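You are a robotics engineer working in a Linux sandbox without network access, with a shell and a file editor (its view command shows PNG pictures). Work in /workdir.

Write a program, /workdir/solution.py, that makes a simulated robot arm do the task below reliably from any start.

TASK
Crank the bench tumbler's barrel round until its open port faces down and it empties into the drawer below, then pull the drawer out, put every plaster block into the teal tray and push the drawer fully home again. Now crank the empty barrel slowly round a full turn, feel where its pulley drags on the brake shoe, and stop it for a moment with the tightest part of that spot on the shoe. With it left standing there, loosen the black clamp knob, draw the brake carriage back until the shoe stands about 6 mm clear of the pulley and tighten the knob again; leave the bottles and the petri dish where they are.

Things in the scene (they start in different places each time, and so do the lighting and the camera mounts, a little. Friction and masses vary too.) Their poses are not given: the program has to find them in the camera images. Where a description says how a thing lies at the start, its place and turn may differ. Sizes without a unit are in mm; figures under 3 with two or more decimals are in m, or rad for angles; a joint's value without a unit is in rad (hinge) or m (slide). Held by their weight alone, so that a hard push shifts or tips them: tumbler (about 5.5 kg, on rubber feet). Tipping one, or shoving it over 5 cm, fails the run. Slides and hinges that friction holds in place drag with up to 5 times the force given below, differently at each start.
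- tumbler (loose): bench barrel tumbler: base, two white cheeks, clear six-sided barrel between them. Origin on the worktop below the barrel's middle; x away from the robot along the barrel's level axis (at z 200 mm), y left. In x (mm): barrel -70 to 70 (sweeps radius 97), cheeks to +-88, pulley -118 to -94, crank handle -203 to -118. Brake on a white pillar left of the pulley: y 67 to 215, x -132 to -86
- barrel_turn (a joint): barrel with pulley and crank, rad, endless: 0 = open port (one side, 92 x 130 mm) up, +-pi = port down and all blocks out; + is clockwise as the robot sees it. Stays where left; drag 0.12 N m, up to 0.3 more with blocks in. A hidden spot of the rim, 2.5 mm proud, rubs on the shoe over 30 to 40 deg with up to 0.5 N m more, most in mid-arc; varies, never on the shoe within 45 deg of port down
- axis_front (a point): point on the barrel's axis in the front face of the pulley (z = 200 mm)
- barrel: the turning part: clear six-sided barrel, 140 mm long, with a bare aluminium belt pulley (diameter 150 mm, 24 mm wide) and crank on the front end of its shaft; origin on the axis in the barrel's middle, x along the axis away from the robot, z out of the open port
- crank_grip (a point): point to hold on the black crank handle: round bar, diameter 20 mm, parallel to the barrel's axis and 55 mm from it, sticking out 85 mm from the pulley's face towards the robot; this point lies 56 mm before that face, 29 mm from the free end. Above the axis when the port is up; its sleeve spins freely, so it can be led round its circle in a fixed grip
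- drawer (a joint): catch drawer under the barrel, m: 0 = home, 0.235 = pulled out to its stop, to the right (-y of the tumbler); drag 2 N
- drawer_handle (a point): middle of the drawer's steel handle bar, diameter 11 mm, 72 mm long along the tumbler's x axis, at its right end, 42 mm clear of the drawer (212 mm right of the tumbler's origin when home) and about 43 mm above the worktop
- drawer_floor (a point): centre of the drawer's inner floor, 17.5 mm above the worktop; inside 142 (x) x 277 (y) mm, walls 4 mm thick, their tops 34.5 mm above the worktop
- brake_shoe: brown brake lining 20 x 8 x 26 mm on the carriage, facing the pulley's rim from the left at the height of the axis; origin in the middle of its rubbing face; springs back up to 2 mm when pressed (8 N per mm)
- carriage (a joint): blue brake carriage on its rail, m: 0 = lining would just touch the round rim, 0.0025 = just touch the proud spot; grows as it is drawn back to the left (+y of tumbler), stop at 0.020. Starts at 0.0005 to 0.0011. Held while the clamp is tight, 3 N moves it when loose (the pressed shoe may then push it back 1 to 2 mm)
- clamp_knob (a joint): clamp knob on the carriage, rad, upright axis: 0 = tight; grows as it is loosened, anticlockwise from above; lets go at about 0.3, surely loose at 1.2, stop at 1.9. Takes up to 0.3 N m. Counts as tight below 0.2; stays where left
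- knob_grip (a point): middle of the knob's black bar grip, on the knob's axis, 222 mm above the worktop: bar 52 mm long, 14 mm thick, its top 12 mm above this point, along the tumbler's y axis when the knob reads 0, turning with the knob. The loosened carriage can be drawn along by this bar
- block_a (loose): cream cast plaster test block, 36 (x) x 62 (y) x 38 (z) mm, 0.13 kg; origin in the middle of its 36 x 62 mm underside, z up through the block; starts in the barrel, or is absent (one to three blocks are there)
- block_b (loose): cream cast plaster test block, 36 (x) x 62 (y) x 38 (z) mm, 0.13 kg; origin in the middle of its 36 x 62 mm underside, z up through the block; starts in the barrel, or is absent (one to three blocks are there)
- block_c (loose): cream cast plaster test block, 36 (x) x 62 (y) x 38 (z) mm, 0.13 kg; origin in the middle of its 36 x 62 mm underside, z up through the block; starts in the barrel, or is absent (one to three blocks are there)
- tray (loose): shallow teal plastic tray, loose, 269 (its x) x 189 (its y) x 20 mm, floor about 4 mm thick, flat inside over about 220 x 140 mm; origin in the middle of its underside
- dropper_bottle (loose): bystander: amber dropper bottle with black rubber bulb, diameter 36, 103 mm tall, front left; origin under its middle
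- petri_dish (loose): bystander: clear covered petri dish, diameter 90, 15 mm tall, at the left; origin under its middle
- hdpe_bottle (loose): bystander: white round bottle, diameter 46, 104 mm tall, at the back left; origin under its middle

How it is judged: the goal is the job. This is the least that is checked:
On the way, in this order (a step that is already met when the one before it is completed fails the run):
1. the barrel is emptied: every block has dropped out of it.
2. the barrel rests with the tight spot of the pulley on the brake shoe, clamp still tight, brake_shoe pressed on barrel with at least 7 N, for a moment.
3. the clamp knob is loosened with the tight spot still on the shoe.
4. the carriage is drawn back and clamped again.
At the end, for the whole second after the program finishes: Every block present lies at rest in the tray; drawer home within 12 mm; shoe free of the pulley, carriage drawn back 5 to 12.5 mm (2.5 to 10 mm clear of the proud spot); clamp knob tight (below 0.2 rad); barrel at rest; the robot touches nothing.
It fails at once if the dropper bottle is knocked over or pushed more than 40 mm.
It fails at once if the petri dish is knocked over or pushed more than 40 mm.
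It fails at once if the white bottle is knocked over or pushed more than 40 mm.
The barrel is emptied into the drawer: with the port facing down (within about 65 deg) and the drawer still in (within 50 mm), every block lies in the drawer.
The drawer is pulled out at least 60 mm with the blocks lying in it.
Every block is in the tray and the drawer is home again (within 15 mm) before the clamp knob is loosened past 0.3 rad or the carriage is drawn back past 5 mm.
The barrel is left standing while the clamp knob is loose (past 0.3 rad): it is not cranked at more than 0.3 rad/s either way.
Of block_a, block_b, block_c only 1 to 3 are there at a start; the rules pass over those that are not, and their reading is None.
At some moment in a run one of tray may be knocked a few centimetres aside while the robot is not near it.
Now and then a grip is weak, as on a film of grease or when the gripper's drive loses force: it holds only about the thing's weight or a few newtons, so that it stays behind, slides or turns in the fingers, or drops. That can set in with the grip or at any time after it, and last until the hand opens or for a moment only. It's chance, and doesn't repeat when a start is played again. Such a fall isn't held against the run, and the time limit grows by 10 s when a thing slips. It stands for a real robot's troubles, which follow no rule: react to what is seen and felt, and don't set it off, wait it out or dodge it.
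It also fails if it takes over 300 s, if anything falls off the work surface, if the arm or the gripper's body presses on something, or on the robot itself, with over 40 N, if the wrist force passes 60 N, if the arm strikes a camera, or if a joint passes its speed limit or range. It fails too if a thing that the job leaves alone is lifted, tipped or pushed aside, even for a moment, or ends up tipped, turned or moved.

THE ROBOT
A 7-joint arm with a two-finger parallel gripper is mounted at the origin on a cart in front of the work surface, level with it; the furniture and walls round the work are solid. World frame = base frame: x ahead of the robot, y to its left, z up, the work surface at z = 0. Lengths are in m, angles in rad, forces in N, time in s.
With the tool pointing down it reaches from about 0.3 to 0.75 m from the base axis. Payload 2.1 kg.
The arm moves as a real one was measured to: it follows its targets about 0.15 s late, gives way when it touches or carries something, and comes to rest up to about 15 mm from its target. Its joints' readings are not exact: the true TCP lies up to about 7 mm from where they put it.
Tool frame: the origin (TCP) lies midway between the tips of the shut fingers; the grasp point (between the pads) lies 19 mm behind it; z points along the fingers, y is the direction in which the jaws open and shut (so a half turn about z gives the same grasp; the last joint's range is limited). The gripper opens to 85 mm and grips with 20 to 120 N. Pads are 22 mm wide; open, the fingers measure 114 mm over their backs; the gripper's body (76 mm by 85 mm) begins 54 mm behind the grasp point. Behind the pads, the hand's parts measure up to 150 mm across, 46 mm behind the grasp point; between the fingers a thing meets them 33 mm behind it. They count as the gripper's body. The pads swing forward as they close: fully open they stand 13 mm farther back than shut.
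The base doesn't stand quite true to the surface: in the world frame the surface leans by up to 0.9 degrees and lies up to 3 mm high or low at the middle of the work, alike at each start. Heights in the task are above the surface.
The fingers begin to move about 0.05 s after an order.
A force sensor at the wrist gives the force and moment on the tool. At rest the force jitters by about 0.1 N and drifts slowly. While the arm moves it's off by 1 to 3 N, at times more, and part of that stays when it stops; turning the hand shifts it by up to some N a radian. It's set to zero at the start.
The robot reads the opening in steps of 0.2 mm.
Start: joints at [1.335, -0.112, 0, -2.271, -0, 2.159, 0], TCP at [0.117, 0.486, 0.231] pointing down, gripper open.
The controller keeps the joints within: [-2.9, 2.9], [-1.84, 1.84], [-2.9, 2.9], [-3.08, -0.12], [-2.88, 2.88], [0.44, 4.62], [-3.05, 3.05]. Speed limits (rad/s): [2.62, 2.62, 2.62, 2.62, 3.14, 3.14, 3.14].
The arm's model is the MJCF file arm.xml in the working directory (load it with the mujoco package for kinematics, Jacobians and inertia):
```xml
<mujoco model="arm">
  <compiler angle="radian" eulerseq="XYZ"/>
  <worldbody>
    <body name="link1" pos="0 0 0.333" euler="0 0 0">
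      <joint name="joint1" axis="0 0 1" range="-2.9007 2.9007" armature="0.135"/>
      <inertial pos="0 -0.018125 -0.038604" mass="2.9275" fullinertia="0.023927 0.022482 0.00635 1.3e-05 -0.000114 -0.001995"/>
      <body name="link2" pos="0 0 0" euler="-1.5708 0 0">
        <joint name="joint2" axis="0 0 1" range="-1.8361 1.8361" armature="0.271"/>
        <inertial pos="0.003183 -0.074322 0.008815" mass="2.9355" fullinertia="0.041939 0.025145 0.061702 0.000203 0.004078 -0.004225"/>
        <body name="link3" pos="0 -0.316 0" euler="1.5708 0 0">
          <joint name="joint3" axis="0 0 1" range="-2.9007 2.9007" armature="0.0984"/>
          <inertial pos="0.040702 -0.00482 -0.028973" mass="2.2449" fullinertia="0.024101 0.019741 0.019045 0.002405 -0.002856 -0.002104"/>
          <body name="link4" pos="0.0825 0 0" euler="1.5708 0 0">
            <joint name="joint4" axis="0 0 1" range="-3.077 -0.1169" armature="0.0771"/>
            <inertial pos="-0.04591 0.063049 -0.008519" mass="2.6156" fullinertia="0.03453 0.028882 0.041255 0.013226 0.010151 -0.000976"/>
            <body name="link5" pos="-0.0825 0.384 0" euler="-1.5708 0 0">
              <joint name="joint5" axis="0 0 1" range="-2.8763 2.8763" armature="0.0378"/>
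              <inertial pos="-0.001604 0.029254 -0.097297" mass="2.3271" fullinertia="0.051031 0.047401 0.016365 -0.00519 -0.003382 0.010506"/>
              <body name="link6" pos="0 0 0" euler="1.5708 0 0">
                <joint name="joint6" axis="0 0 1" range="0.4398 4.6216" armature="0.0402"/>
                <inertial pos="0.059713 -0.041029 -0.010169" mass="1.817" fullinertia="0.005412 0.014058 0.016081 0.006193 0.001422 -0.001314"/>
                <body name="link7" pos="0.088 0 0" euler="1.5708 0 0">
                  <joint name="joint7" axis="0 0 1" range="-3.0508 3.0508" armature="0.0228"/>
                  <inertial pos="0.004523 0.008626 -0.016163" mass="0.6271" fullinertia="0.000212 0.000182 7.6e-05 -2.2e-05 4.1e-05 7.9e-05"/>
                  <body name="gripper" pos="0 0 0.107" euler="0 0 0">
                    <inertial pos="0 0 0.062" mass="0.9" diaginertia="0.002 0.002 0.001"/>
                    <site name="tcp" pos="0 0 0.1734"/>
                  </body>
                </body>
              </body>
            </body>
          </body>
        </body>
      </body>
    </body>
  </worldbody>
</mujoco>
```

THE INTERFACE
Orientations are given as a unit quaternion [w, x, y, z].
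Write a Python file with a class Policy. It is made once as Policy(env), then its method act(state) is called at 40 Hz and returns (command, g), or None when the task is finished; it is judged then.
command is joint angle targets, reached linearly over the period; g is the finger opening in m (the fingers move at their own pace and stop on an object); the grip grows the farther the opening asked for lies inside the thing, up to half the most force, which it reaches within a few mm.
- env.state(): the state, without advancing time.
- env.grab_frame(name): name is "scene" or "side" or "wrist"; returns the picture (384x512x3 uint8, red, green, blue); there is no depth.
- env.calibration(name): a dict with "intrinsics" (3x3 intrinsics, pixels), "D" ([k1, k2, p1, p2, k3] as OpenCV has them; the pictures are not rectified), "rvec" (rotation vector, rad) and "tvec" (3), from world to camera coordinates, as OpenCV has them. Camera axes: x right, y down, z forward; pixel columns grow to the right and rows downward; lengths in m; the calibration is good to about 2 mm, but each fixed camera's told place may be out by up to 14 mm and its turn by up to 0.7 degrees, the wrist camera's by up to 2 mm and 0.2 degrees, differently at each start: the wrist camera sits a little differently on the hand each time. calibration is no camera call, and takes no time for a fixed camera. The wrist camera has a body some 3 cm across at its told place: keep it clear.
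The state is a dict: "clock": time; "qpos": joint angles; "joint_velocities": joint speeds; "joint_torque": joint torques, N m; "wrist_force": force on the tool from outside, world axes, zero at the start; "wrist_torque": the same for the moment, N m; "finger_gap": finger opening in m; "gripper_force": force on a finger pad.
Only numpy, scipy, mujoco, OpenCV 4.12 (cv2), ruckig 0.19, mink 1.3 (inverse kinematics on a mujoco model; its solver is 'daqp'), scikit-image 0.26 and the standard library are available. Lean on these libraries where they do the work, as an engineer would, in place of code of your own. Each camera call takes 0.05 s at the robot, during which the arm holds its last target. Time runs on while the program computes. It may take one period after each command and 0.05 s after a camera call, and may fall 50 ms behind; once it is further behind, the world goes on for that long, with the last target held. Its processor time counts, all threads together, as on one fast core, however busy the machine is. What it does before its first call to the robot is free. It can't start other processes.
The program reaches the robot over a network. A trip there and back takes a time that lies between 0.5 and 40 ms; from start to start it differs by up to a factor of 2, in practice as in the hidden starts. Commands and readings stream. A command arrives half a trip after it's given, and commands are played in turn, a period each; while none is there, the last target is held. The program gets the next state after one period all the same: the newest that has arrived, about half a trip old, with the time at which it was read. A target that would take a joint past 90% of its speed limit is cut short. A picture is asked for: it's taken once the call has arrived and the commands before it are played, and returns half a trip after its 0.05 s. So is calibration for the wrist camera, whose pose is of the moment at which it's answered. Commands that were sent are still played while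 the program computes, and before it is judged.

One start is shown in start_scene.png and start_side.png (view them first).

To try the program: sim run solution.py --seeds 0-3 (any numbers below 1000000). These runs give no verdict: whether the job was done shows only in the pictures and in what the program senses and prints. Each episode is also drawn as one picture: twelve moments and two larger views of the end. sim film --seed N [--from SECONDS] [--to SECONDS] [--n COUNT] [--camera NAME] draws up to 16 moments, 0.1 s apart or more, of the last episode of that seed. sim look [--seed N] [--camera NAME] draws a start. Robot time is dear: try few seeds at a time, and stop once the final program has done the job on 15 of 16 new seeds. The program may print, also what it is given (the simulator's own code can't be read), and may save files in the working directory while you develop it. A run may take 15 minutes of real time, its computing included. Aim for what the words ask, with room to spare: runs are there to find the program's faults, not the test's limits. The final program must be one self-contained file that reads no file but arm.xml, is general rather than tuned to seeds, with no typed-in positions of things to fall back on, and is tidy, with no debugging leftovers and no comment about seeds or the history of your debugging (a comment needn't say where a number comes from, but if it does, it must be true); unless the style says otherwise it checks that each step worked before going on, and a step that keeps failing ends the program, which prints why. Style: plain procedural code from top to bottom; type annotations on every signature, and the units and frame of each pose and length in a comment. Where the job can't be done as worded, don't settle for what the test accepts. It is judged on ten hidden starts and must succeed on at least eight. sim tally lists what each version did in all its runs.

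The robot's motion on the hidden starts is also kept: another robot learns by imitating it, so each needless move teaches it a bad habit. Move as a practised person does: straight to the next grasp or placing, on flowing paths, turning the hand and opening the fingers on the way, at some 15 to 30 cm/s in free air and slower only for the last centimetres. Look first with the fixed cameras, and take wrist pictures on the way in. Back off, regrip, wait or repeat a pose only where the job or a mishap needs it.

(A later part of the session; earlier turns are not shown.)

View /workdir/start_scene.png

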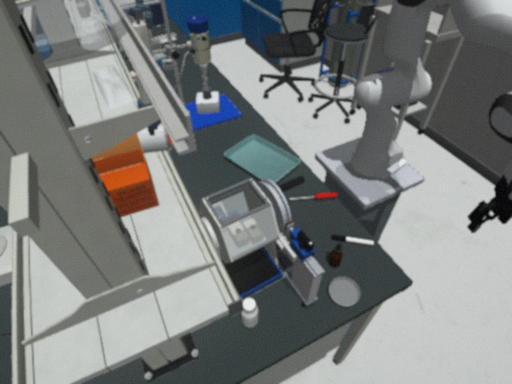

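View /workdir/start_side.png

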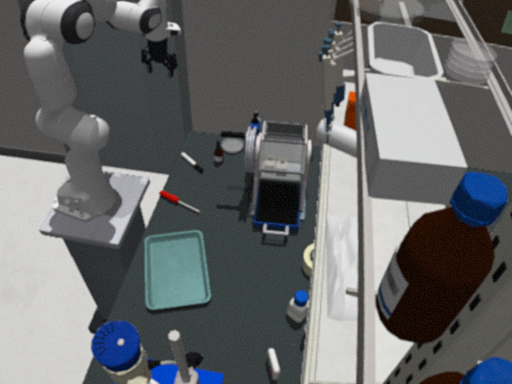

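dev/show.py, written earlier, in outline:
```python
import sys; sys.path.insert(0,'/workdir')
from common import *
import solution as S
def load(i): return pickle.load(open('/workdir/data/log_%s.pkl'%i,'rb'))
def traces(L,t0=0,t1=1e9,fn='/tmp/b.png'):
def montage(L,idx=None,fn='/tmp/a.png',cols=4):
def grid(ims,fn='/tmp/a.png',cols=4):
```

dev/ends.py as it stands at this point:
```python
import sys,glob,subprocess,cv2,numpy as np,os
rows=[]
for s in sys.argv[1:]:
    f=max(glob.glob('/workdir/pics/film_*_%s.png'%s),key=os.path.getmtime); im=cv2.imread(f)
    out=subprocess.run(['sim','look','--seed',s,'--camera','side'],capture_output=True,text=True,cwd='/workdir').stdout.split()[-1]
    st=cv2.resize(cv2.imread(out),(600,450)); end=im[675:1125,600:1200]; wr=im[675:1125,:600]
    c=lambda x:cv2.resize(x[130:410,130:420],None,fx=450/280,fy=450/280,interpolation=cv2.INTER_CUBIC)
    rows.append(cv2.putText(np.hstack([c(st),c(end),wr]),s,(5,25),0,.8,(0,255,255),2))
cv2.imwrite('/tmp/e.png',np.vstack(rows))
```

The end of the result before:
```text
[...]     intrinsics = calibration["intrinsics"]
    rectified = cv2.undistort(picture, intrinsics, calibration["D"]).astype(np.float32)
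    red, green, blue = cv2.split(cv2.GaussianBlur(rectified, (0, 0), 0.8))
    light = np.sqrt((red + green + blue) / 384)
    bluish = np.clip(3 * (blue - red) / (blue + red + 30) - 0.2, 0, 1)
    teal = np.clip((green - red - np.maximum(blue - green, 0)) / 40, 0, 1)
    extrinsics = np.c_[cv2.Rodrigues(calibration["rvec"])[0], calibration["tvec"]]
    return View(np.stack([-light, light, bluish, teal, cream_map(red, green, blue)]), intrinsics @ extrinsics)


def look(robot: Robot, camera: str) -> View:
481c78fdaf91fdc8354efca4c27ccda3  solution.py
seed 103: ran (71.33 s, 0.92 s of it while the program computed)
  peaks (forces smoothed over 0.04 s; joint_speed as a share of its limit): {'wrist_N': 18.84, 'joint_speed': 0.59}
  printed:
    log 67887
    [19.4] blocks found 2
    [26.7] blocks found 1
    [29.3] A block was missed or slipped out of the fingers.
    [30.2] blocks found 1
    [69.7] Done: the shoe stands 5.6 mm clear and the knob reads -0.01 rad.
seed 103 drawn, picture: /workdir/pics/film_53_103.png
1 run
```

```bash
cd /workdir/dev && python show.py 67887 | sed -n 8,22p; python - <<'E'
from show import *
L=load('67887')
for st,r,ref,act,_ in L['ticks']:
    if 28.0<st['clock']<29.4 and int(st['clock']*40)%3==0: print('%.2f'%st['clock'],act[:3],'gap %.4f gf %.1f'%(st['finger_gap'],st['gripper_force']),st['wrist_force'],round(r[1],3))
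E
```

```text
 15.7 lead 0.000->0.200 end 0.2020 '' dur 1.8 drag med 4.7 max 7.1
 19.4 fit_drawer pic 5 [ 0.6137  0.026  -0.0013 -0.0033 -0.0003  0.0503  3.1528  0.2045  0.0008  0.    ] 0.7272727272727273 0.02s
 19.4 blocks pic 5 [([0.627, -0.226, 0.036, 0.0, -0.0, 0.07], 0.62), ([0.666, -0.222, 0.036, -0.0, 0.0, 0.046], 0.62)] 0.04s
 19.4 grasp [ 0.6273 -0.226   0.0383  0.0068 -0.0965  0.07  ] 0.062 0.084 0.02s
 21.2 find_tray pic 6 [ 0.3583 -0.3048  0.      0.      0.      2.2778] 0.00s
 21.2 free_place pic 6 [0.068 0.    0.004] 0.00s
 24.4 find_tray pic 7 [ 0.3586 -0.3047  0.      0.      0.      2.2746] 0.01s
 26.7 fit_drawer pic 8 [ 0.614   0.026  -0.0015 -0.0035 -0.0001  0.0502  3.1528  0.2046  0.0008  0.    ] 0.7090909090909091 0.02s
 26.7 blocks pic 8 [([0.667, -0.223, 0.035, -0.0, -0.0, 0.015], 0.77)] 0.03s
 26.7 grasp [ 0.6668 -0.223   0.038   0.0032 -0.2154  0.015 ] 0.062 0.084 0.02s
 28.5 find_tray pic 9 [ 0.3586 -0.3048  0.      0.      0.      2.2758] 0.01s
 28.5 free_place pic 9 [-0.004  0.     0.004] 0.00s
 30.2 fit_drawer pic 10 [ 0.614   0.026  -0.0015 -0.0037 -0.      0.0501  3.1528  0.2048  0.0008  0.    ] 0.7090909090909091 0.02s
 30.2 blocks pic 10 [([0.666, -0.226, 0.035, -0.0, -0.0, 0.005], 0.8)] 0.02s
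 30.2 grasp [ 0.6664 -0.2264  0.0379  0.001  -0.2142  0.0047] 0.062 0.084 0.02s
28.07 [ 0.667  -0.2233  0.0367] gap 0.0839 gf 0.0 [-0.461  -0.165  -1.1459] 0.084
28.14 [ 0.6675 -0.2234  0.037 ] gap 0.0839 gf 0.0 [-0.0364 -0.1962 -0.3151] 0.084
28.22 [ 0.6682 -0.2236  0.0376] gap 0.0839 gf 0.0 [-0.4776 -0.2212 -0.1371] 0.0
28.29 [ 0.6684 -0.2237  0.0378] gap 0.0763 gf 0.0 [-0.334  -0.1279 -0.0606] 0.0
28.37 [ 0.6685 -0.2233  0.0378] gap 0.0658 gf 0.4 [-0.4964  0.4686  0.3628] 0.0
28.44 [ 0.6692 -0.2231  0.0384] gap 0.0613 gf 65.2 [ 0.2291 -0.1963 -1.2245] 0.0
28.58 [ 0.6691 -0.2231  0.0381] gap 0.0613 gf 65.6 [-1.2441  0.0366  1.5361] 0.0
28.66 [ 0.6691 -0.2231  0.0381] gap 0.0616 gf 34.6 [-0.1623 -0.3515 -0.7961] 0.0
28.73 [ 0.6692 -0.2231  0.0385] gap 0.0618 gf 12.2 [-0.182  -0.2805 -2.0664] 0.0
28.81 [ 0.6689 -0.2226  0.042 ] gap 0.0619 gf 10.5 [-0.7609  0.2056 -2.7003] 0.0
28.88 [ 0.669  -0.2223  0.052 ] gap 0.0618 gf 7.3 [-0.2535 -0.5305 -2.9364] 0.0
28.96 [ 0.6693 -0.2225  0.0678] gap 0.0616 gf 6.0 [-0.4336  0.1334 -1.3766] 0.0
29.03 [ 0.6693 -0.2231  0.0853] gap 0.0513 gf 0.0 [-0.0682 -0.431   0.0814] 0.0
29.11 [ 0.6683 -0.2239  0.101 ] gap 0.0398 gf 0.0 [0.9899 0.3153 0.656 ] 0.048
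29.18 [ 0.6646 -0.225   0.1114] gap 0.0465 gf 0.0 [-1.4491 -0.2049  1.1509] 0.048
29.26 [ 0.661  -0.2258  0.1163] gap 0.0476 gf 0.0 [-1.1752 -0.4797  0.929 ] 0.048
29.33 [ 0.66   -0.2258  0.117 ] gap 0.0476 gf 0.0 [ 0.0646 -0.3468  0.1672] 0.048
```

```bash
cd /workdir && md5sum solution.py && sim run solution.py --seeds 400-403 && python dev/ends.py 400 401 402 403
```

View /tmp/e.png

```text
481c78fdaf91fdc8354efca4c27ccda3  solution.py
seed 400: ran (66.79 s, 0.72 s of it while the program computed)
  peaks (forces smoothed over 0.04 s; joint_speed as a share of its limit): {'wrist_N': 23.42, 'joint_speed': 0.54}
  printed:
    Done: the shoe stands 5.6 mm clear and the knob reads -0.00 rad.
seed 401: ran (68.89 s, 0.88 s of it while the program computed)
  peaks (forces smoothed over 0.04 s; joint_speed as a share of its limit): {'wrist_N': 18.21, 'joint_speed': 0.58}
  printed:
    Done: the shoe stands 5.9 mm clear and the knob reads -0.01 rad.
seed 402: ran (55.83 s, 0.68 s of it while the program computed)
  peaks (forces smoothed over 0.04 s; joint_speed as a share of its limit): {'wrist_N': 19.62, 'joint_speed': 0.53}
  printed:
    Done: the shoe stands 5.8 mm clear and the knob reads -0.01 rad.
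seed 403: ran (62.6 s, 0.78 s of it while the program computed)
  peaks (forces smoothed over 0.04 s; joint_speed as a share of its limit): {'wrist_N': 22.54, 'joint_speed': 0.6}
  printed:
    Done: the shoe stands 5.7 mm clear and the knob reads -0.01 rad.
seed 400 drawn, picture: /workdir/pics/film_57_400.png
seed 401 drawn, picture: /workdir/pics/film_57_401.png
seed 402 drawn, picture: /workdir/pics/film_57_402.png
seed 403 drawn, picture: /workdir/pics/film_57_403.png
4 run
```

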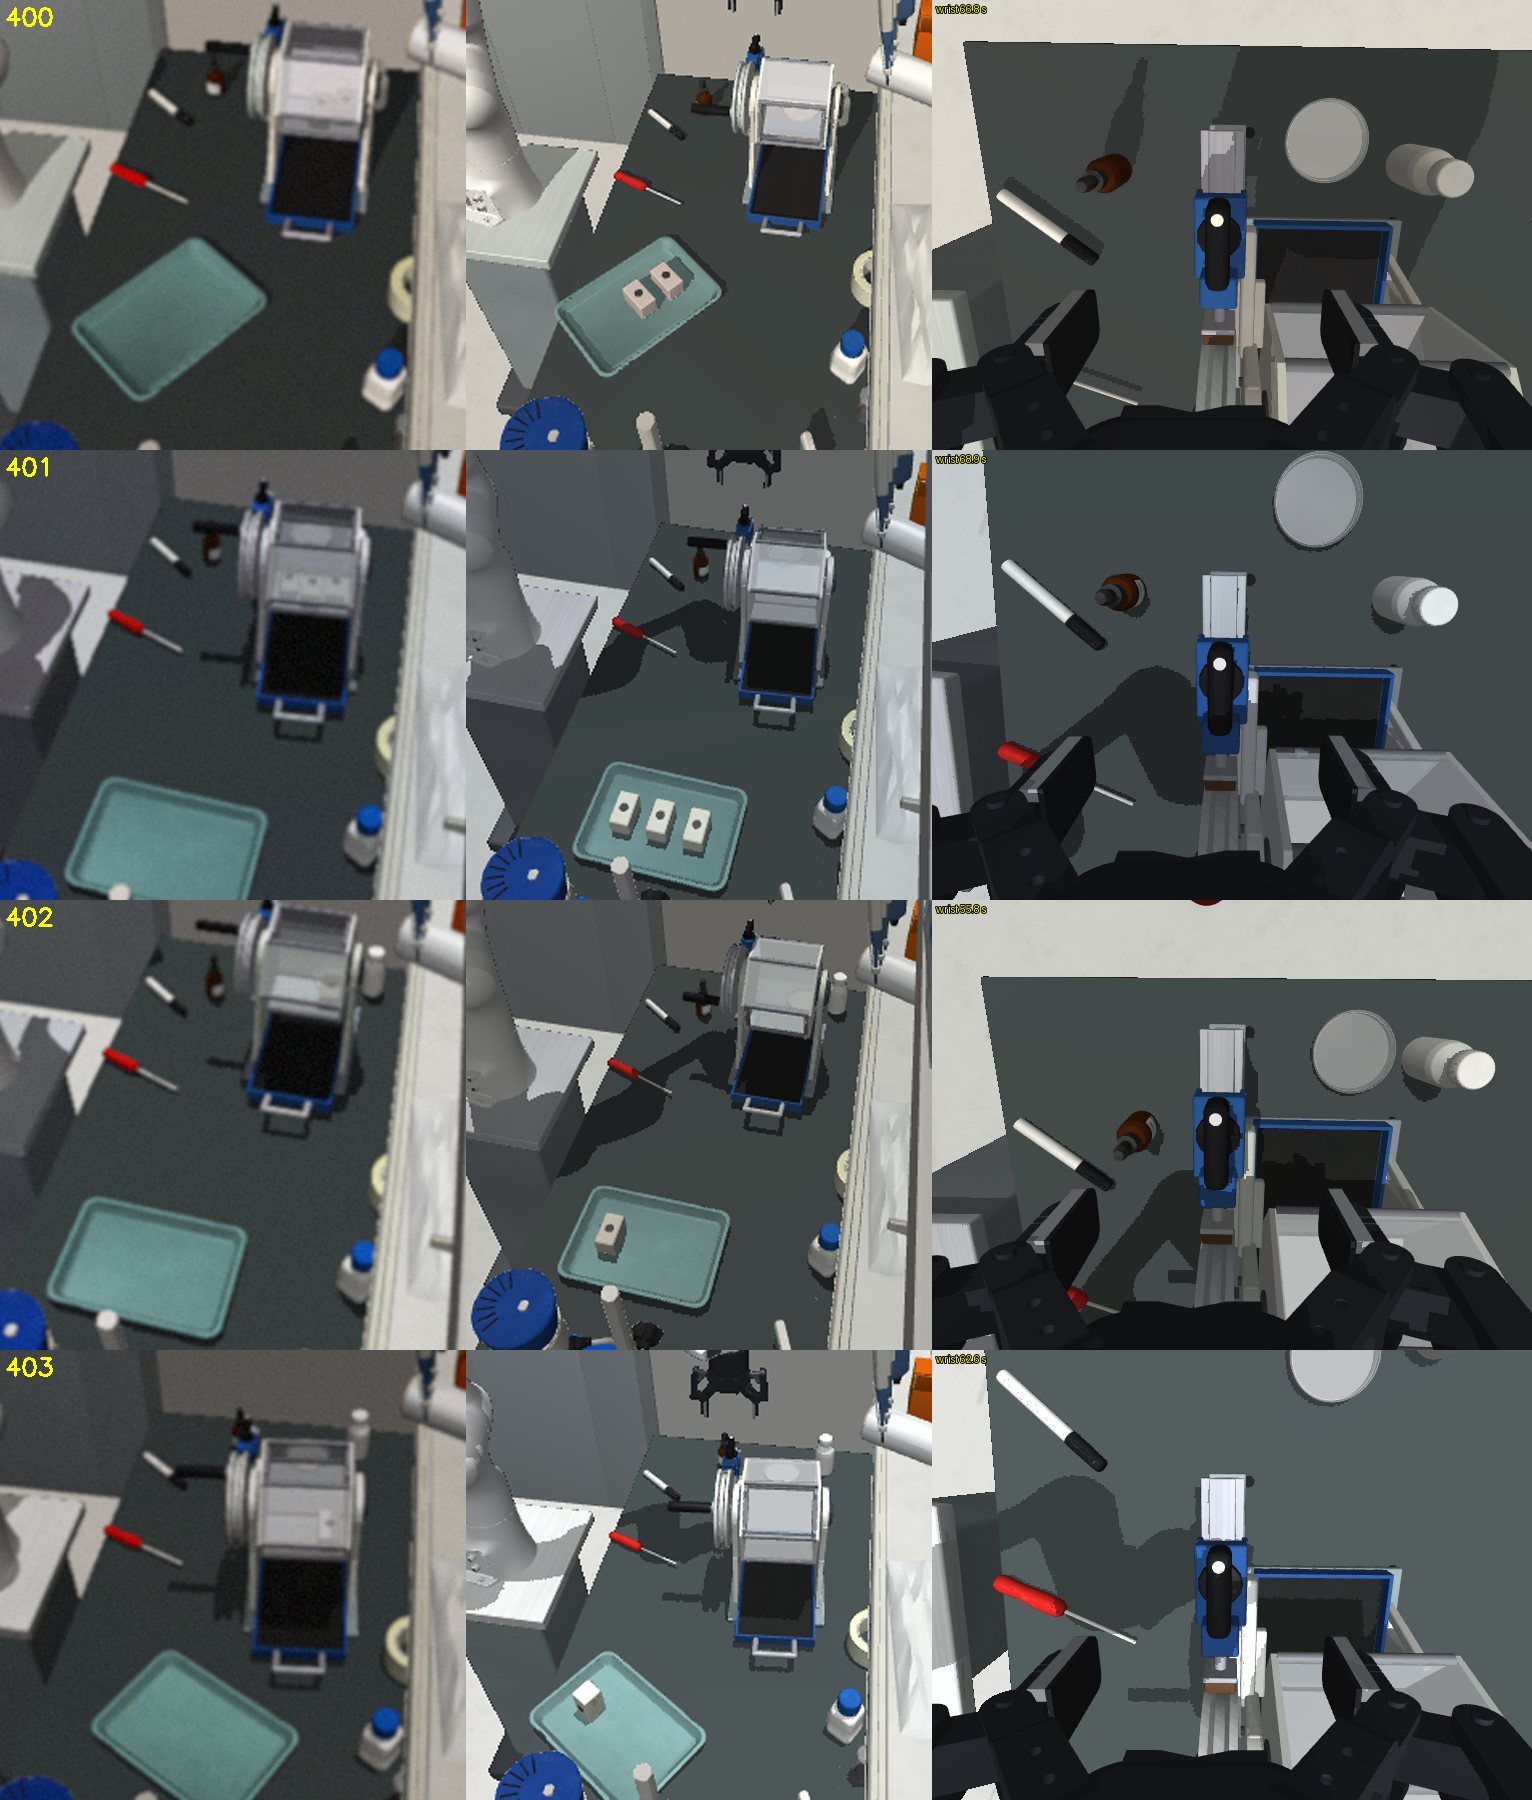

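```bash
cd /workdir && sim run solution.py --seeds 404-407 && python dev/ends.py 404 405 406 407
```

View /tmp/e.png

```text
seed 404: ran (56.93 s, 0.57 s of it while the program computed)
  peaks (forces smoothed over 0.04 s; joint_speed as a share of its limit): {'wrist_N': 25.27, 'joint_speed': 0.54}
  printed:
    Done: the shoe stands 5.8 mm clear and the knob reads -0.01 rad.
seed 405: ran (56.43 s, 0.44 s of it while the program computed)
  peaks (forces smoothed over 0.04 s; joint_speed as a share of its limit): {'wrist_N': 17.31, 'joint_speed': 0.58}
  printed:
    Done: the shoe stands 5.5 mm clear and the knob reads -0.01 rad.
seed 406: ran (56.78 s, 0.46 s of it while the program computed)
  peaks (forces smoothed over 0.04 s; joint_speed as a share of its limit): {'wrist_N': 13.48, 'joint_speed': 0.57}
  printed:
    Done: the shoe stands 6.2 mm clear and the knob reads -0.01 rad.
seed 407: ran (62.71 s, 0.52 s of it while the program computed)
  peaks (forces smoothed over 0.04 s; joint_speed as a share of its limit): {'wrist_N': 19.82, 'joint_speed': 0.57}
  printed:
    Done: the shoe stands 5.9 mm clear and the knob reads -0.01 rad.
seed 404 drawn, picture: /workdir/pics/film_61_404.png
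seed 405 drawn, picture: /workdir/pics/film_61_405.png
seed 406 drawn, picture: /workdir/pics/film_61_406.png
seed 407 drawn, picture: /workdir/pics/film_61_407.png
4 run
```

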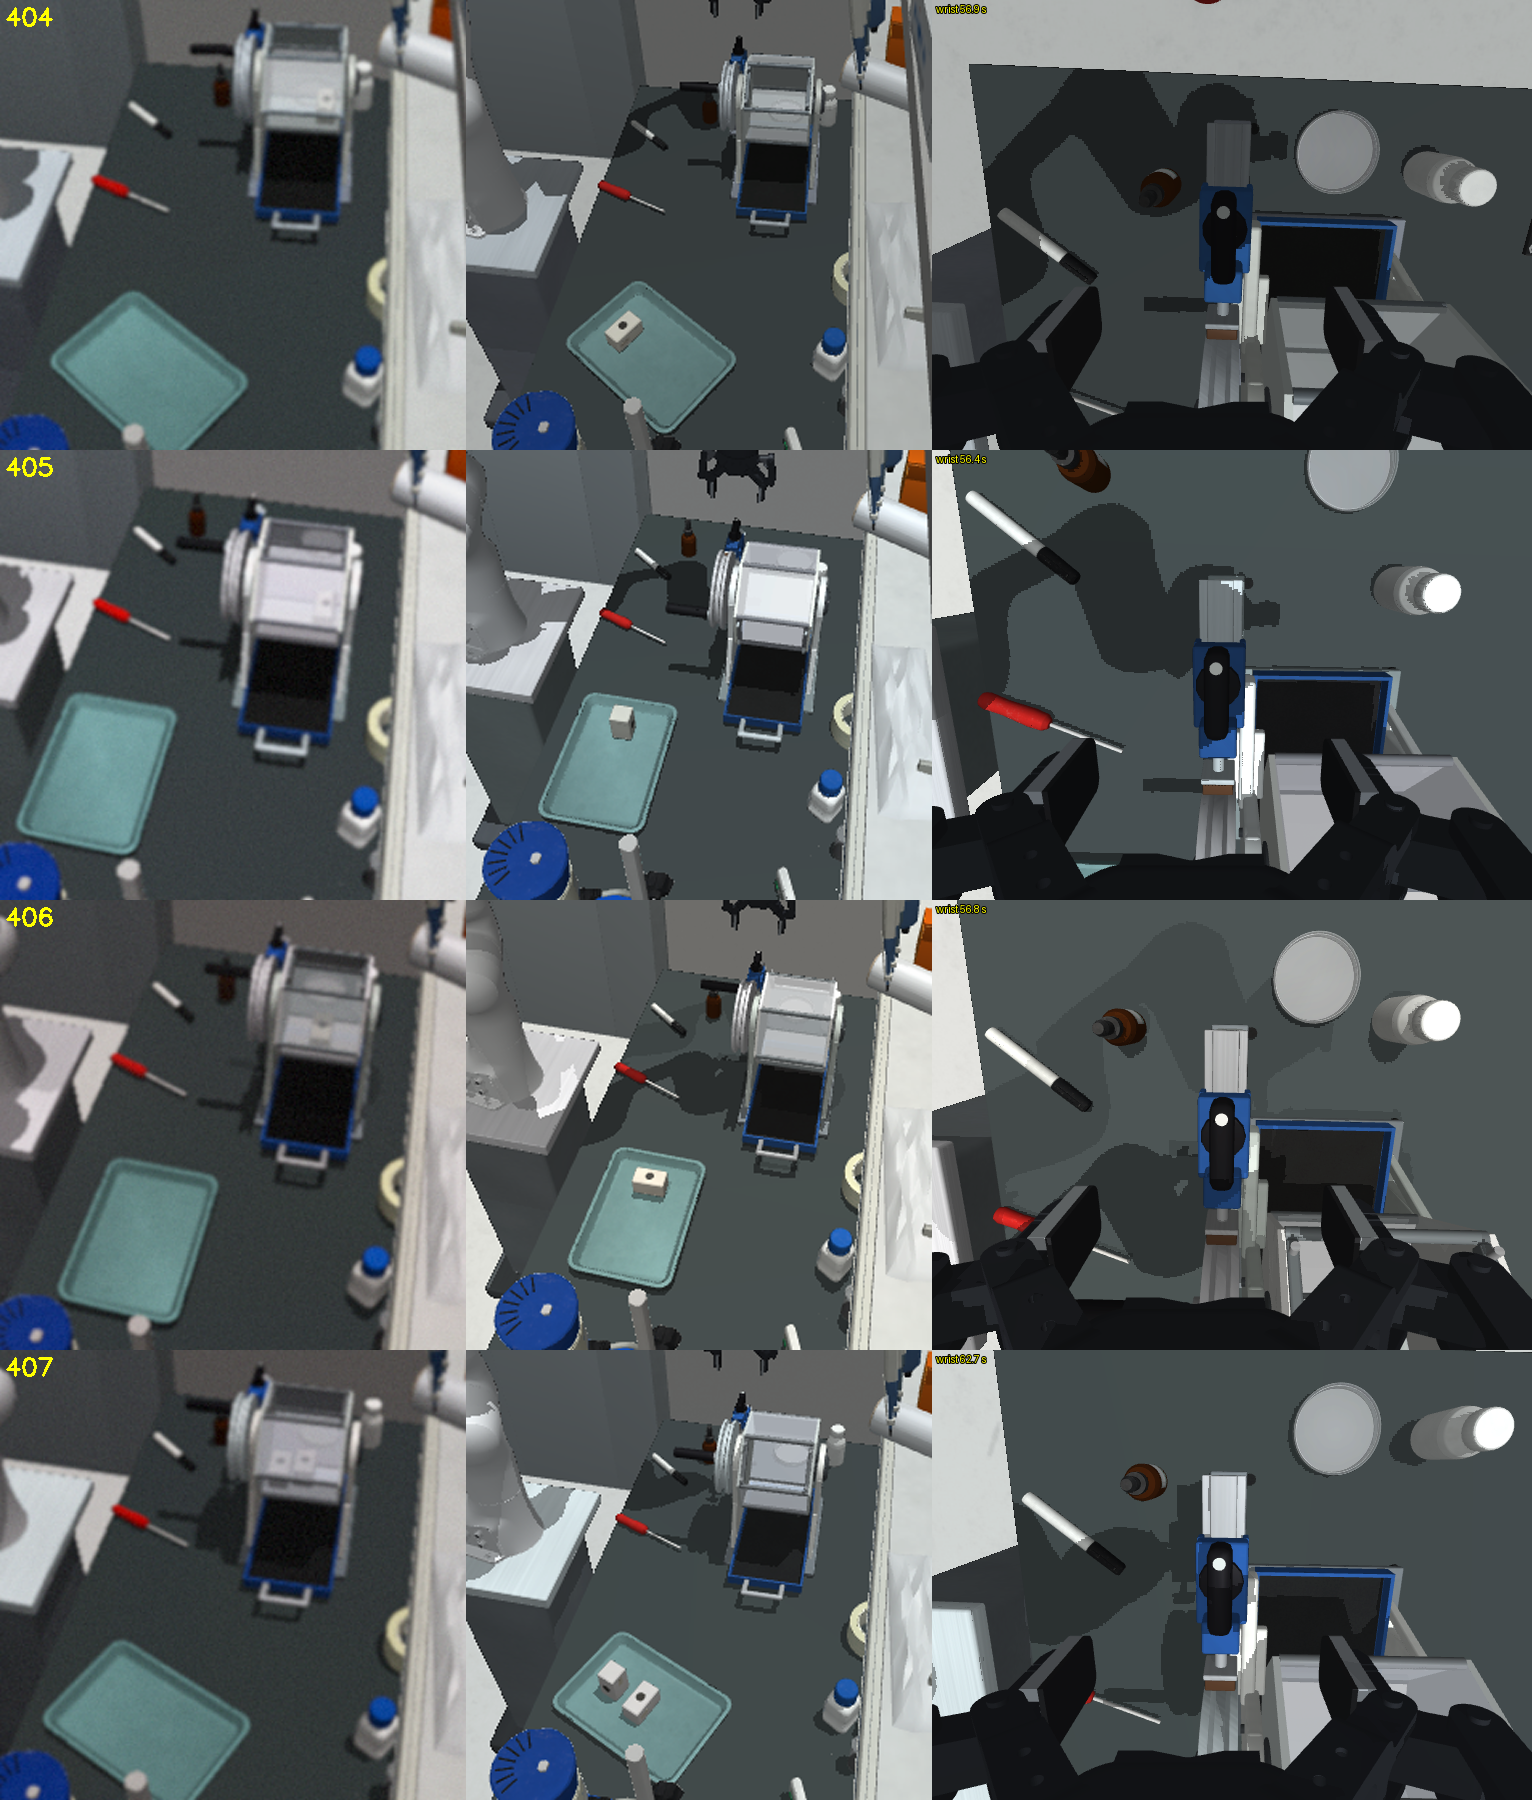

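```bash
cd /workdir && sim run solution.py --seeds 408-411 && python dev/ends.py 408 409 410 411
```

View /tmp/e.png

```text
seed 408: ran (72.09 s, 0.69 s of it while the program computed)
  peaks (forces smoothed over 0.04 s; joint_speed as a share of its limit): {'wrist_N': 58.55, 'joint_speed': 0.61}
  printed:
    A block was missed or slipped out of the fingers.
    Done: the shoe stands 6.3 mm clear and the knob reads -0.01 rad.
seed 409: ran (55.95 s, 0.51 s of it while the program computed)
  peaks (forces smoothed over 0.04 s; joint_speed as a share of its limit): {'wrist_N': 22.67, 'joint_speed': 0.55}
  printed:
    Done: the shoe stands 6.0 mm clear and the knob reads -0.01 rad.
seed 410: ran (68.16 s, 0.62 s of it while the program computed)
  peaks (forces smoothed over 0.04 s; joint_speed as a share of its limit): {'wrist_N': 16.62, 'joint_speed': 0.56}
  printed:
    Done: the shoe stands 5.9 mm clear and the knob reads -0.01 rad.
seed 411: ran (67.83 s, 0.68 s of it while the program computed)
  peaks (forces smoothed over 0.04 s; joint_speed as a share of its limit): {'wrist_N': 19.02, 'joint_speed': 0.57}
  printed:
    Done: the shoe stands 6.0 mm clear and the knob reads -0.01 rad.
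seed 408 drawn, picture: /workdir/pics/film_65_408.png
seed 409 drawn, picture: /workdir/pics/film_65_409.png
seed 410 drawn, picture: /workdir/pics/film_65_410.png
seed 411 drawn, picture: /workdir/pics/film_65_411.png
4 run
```

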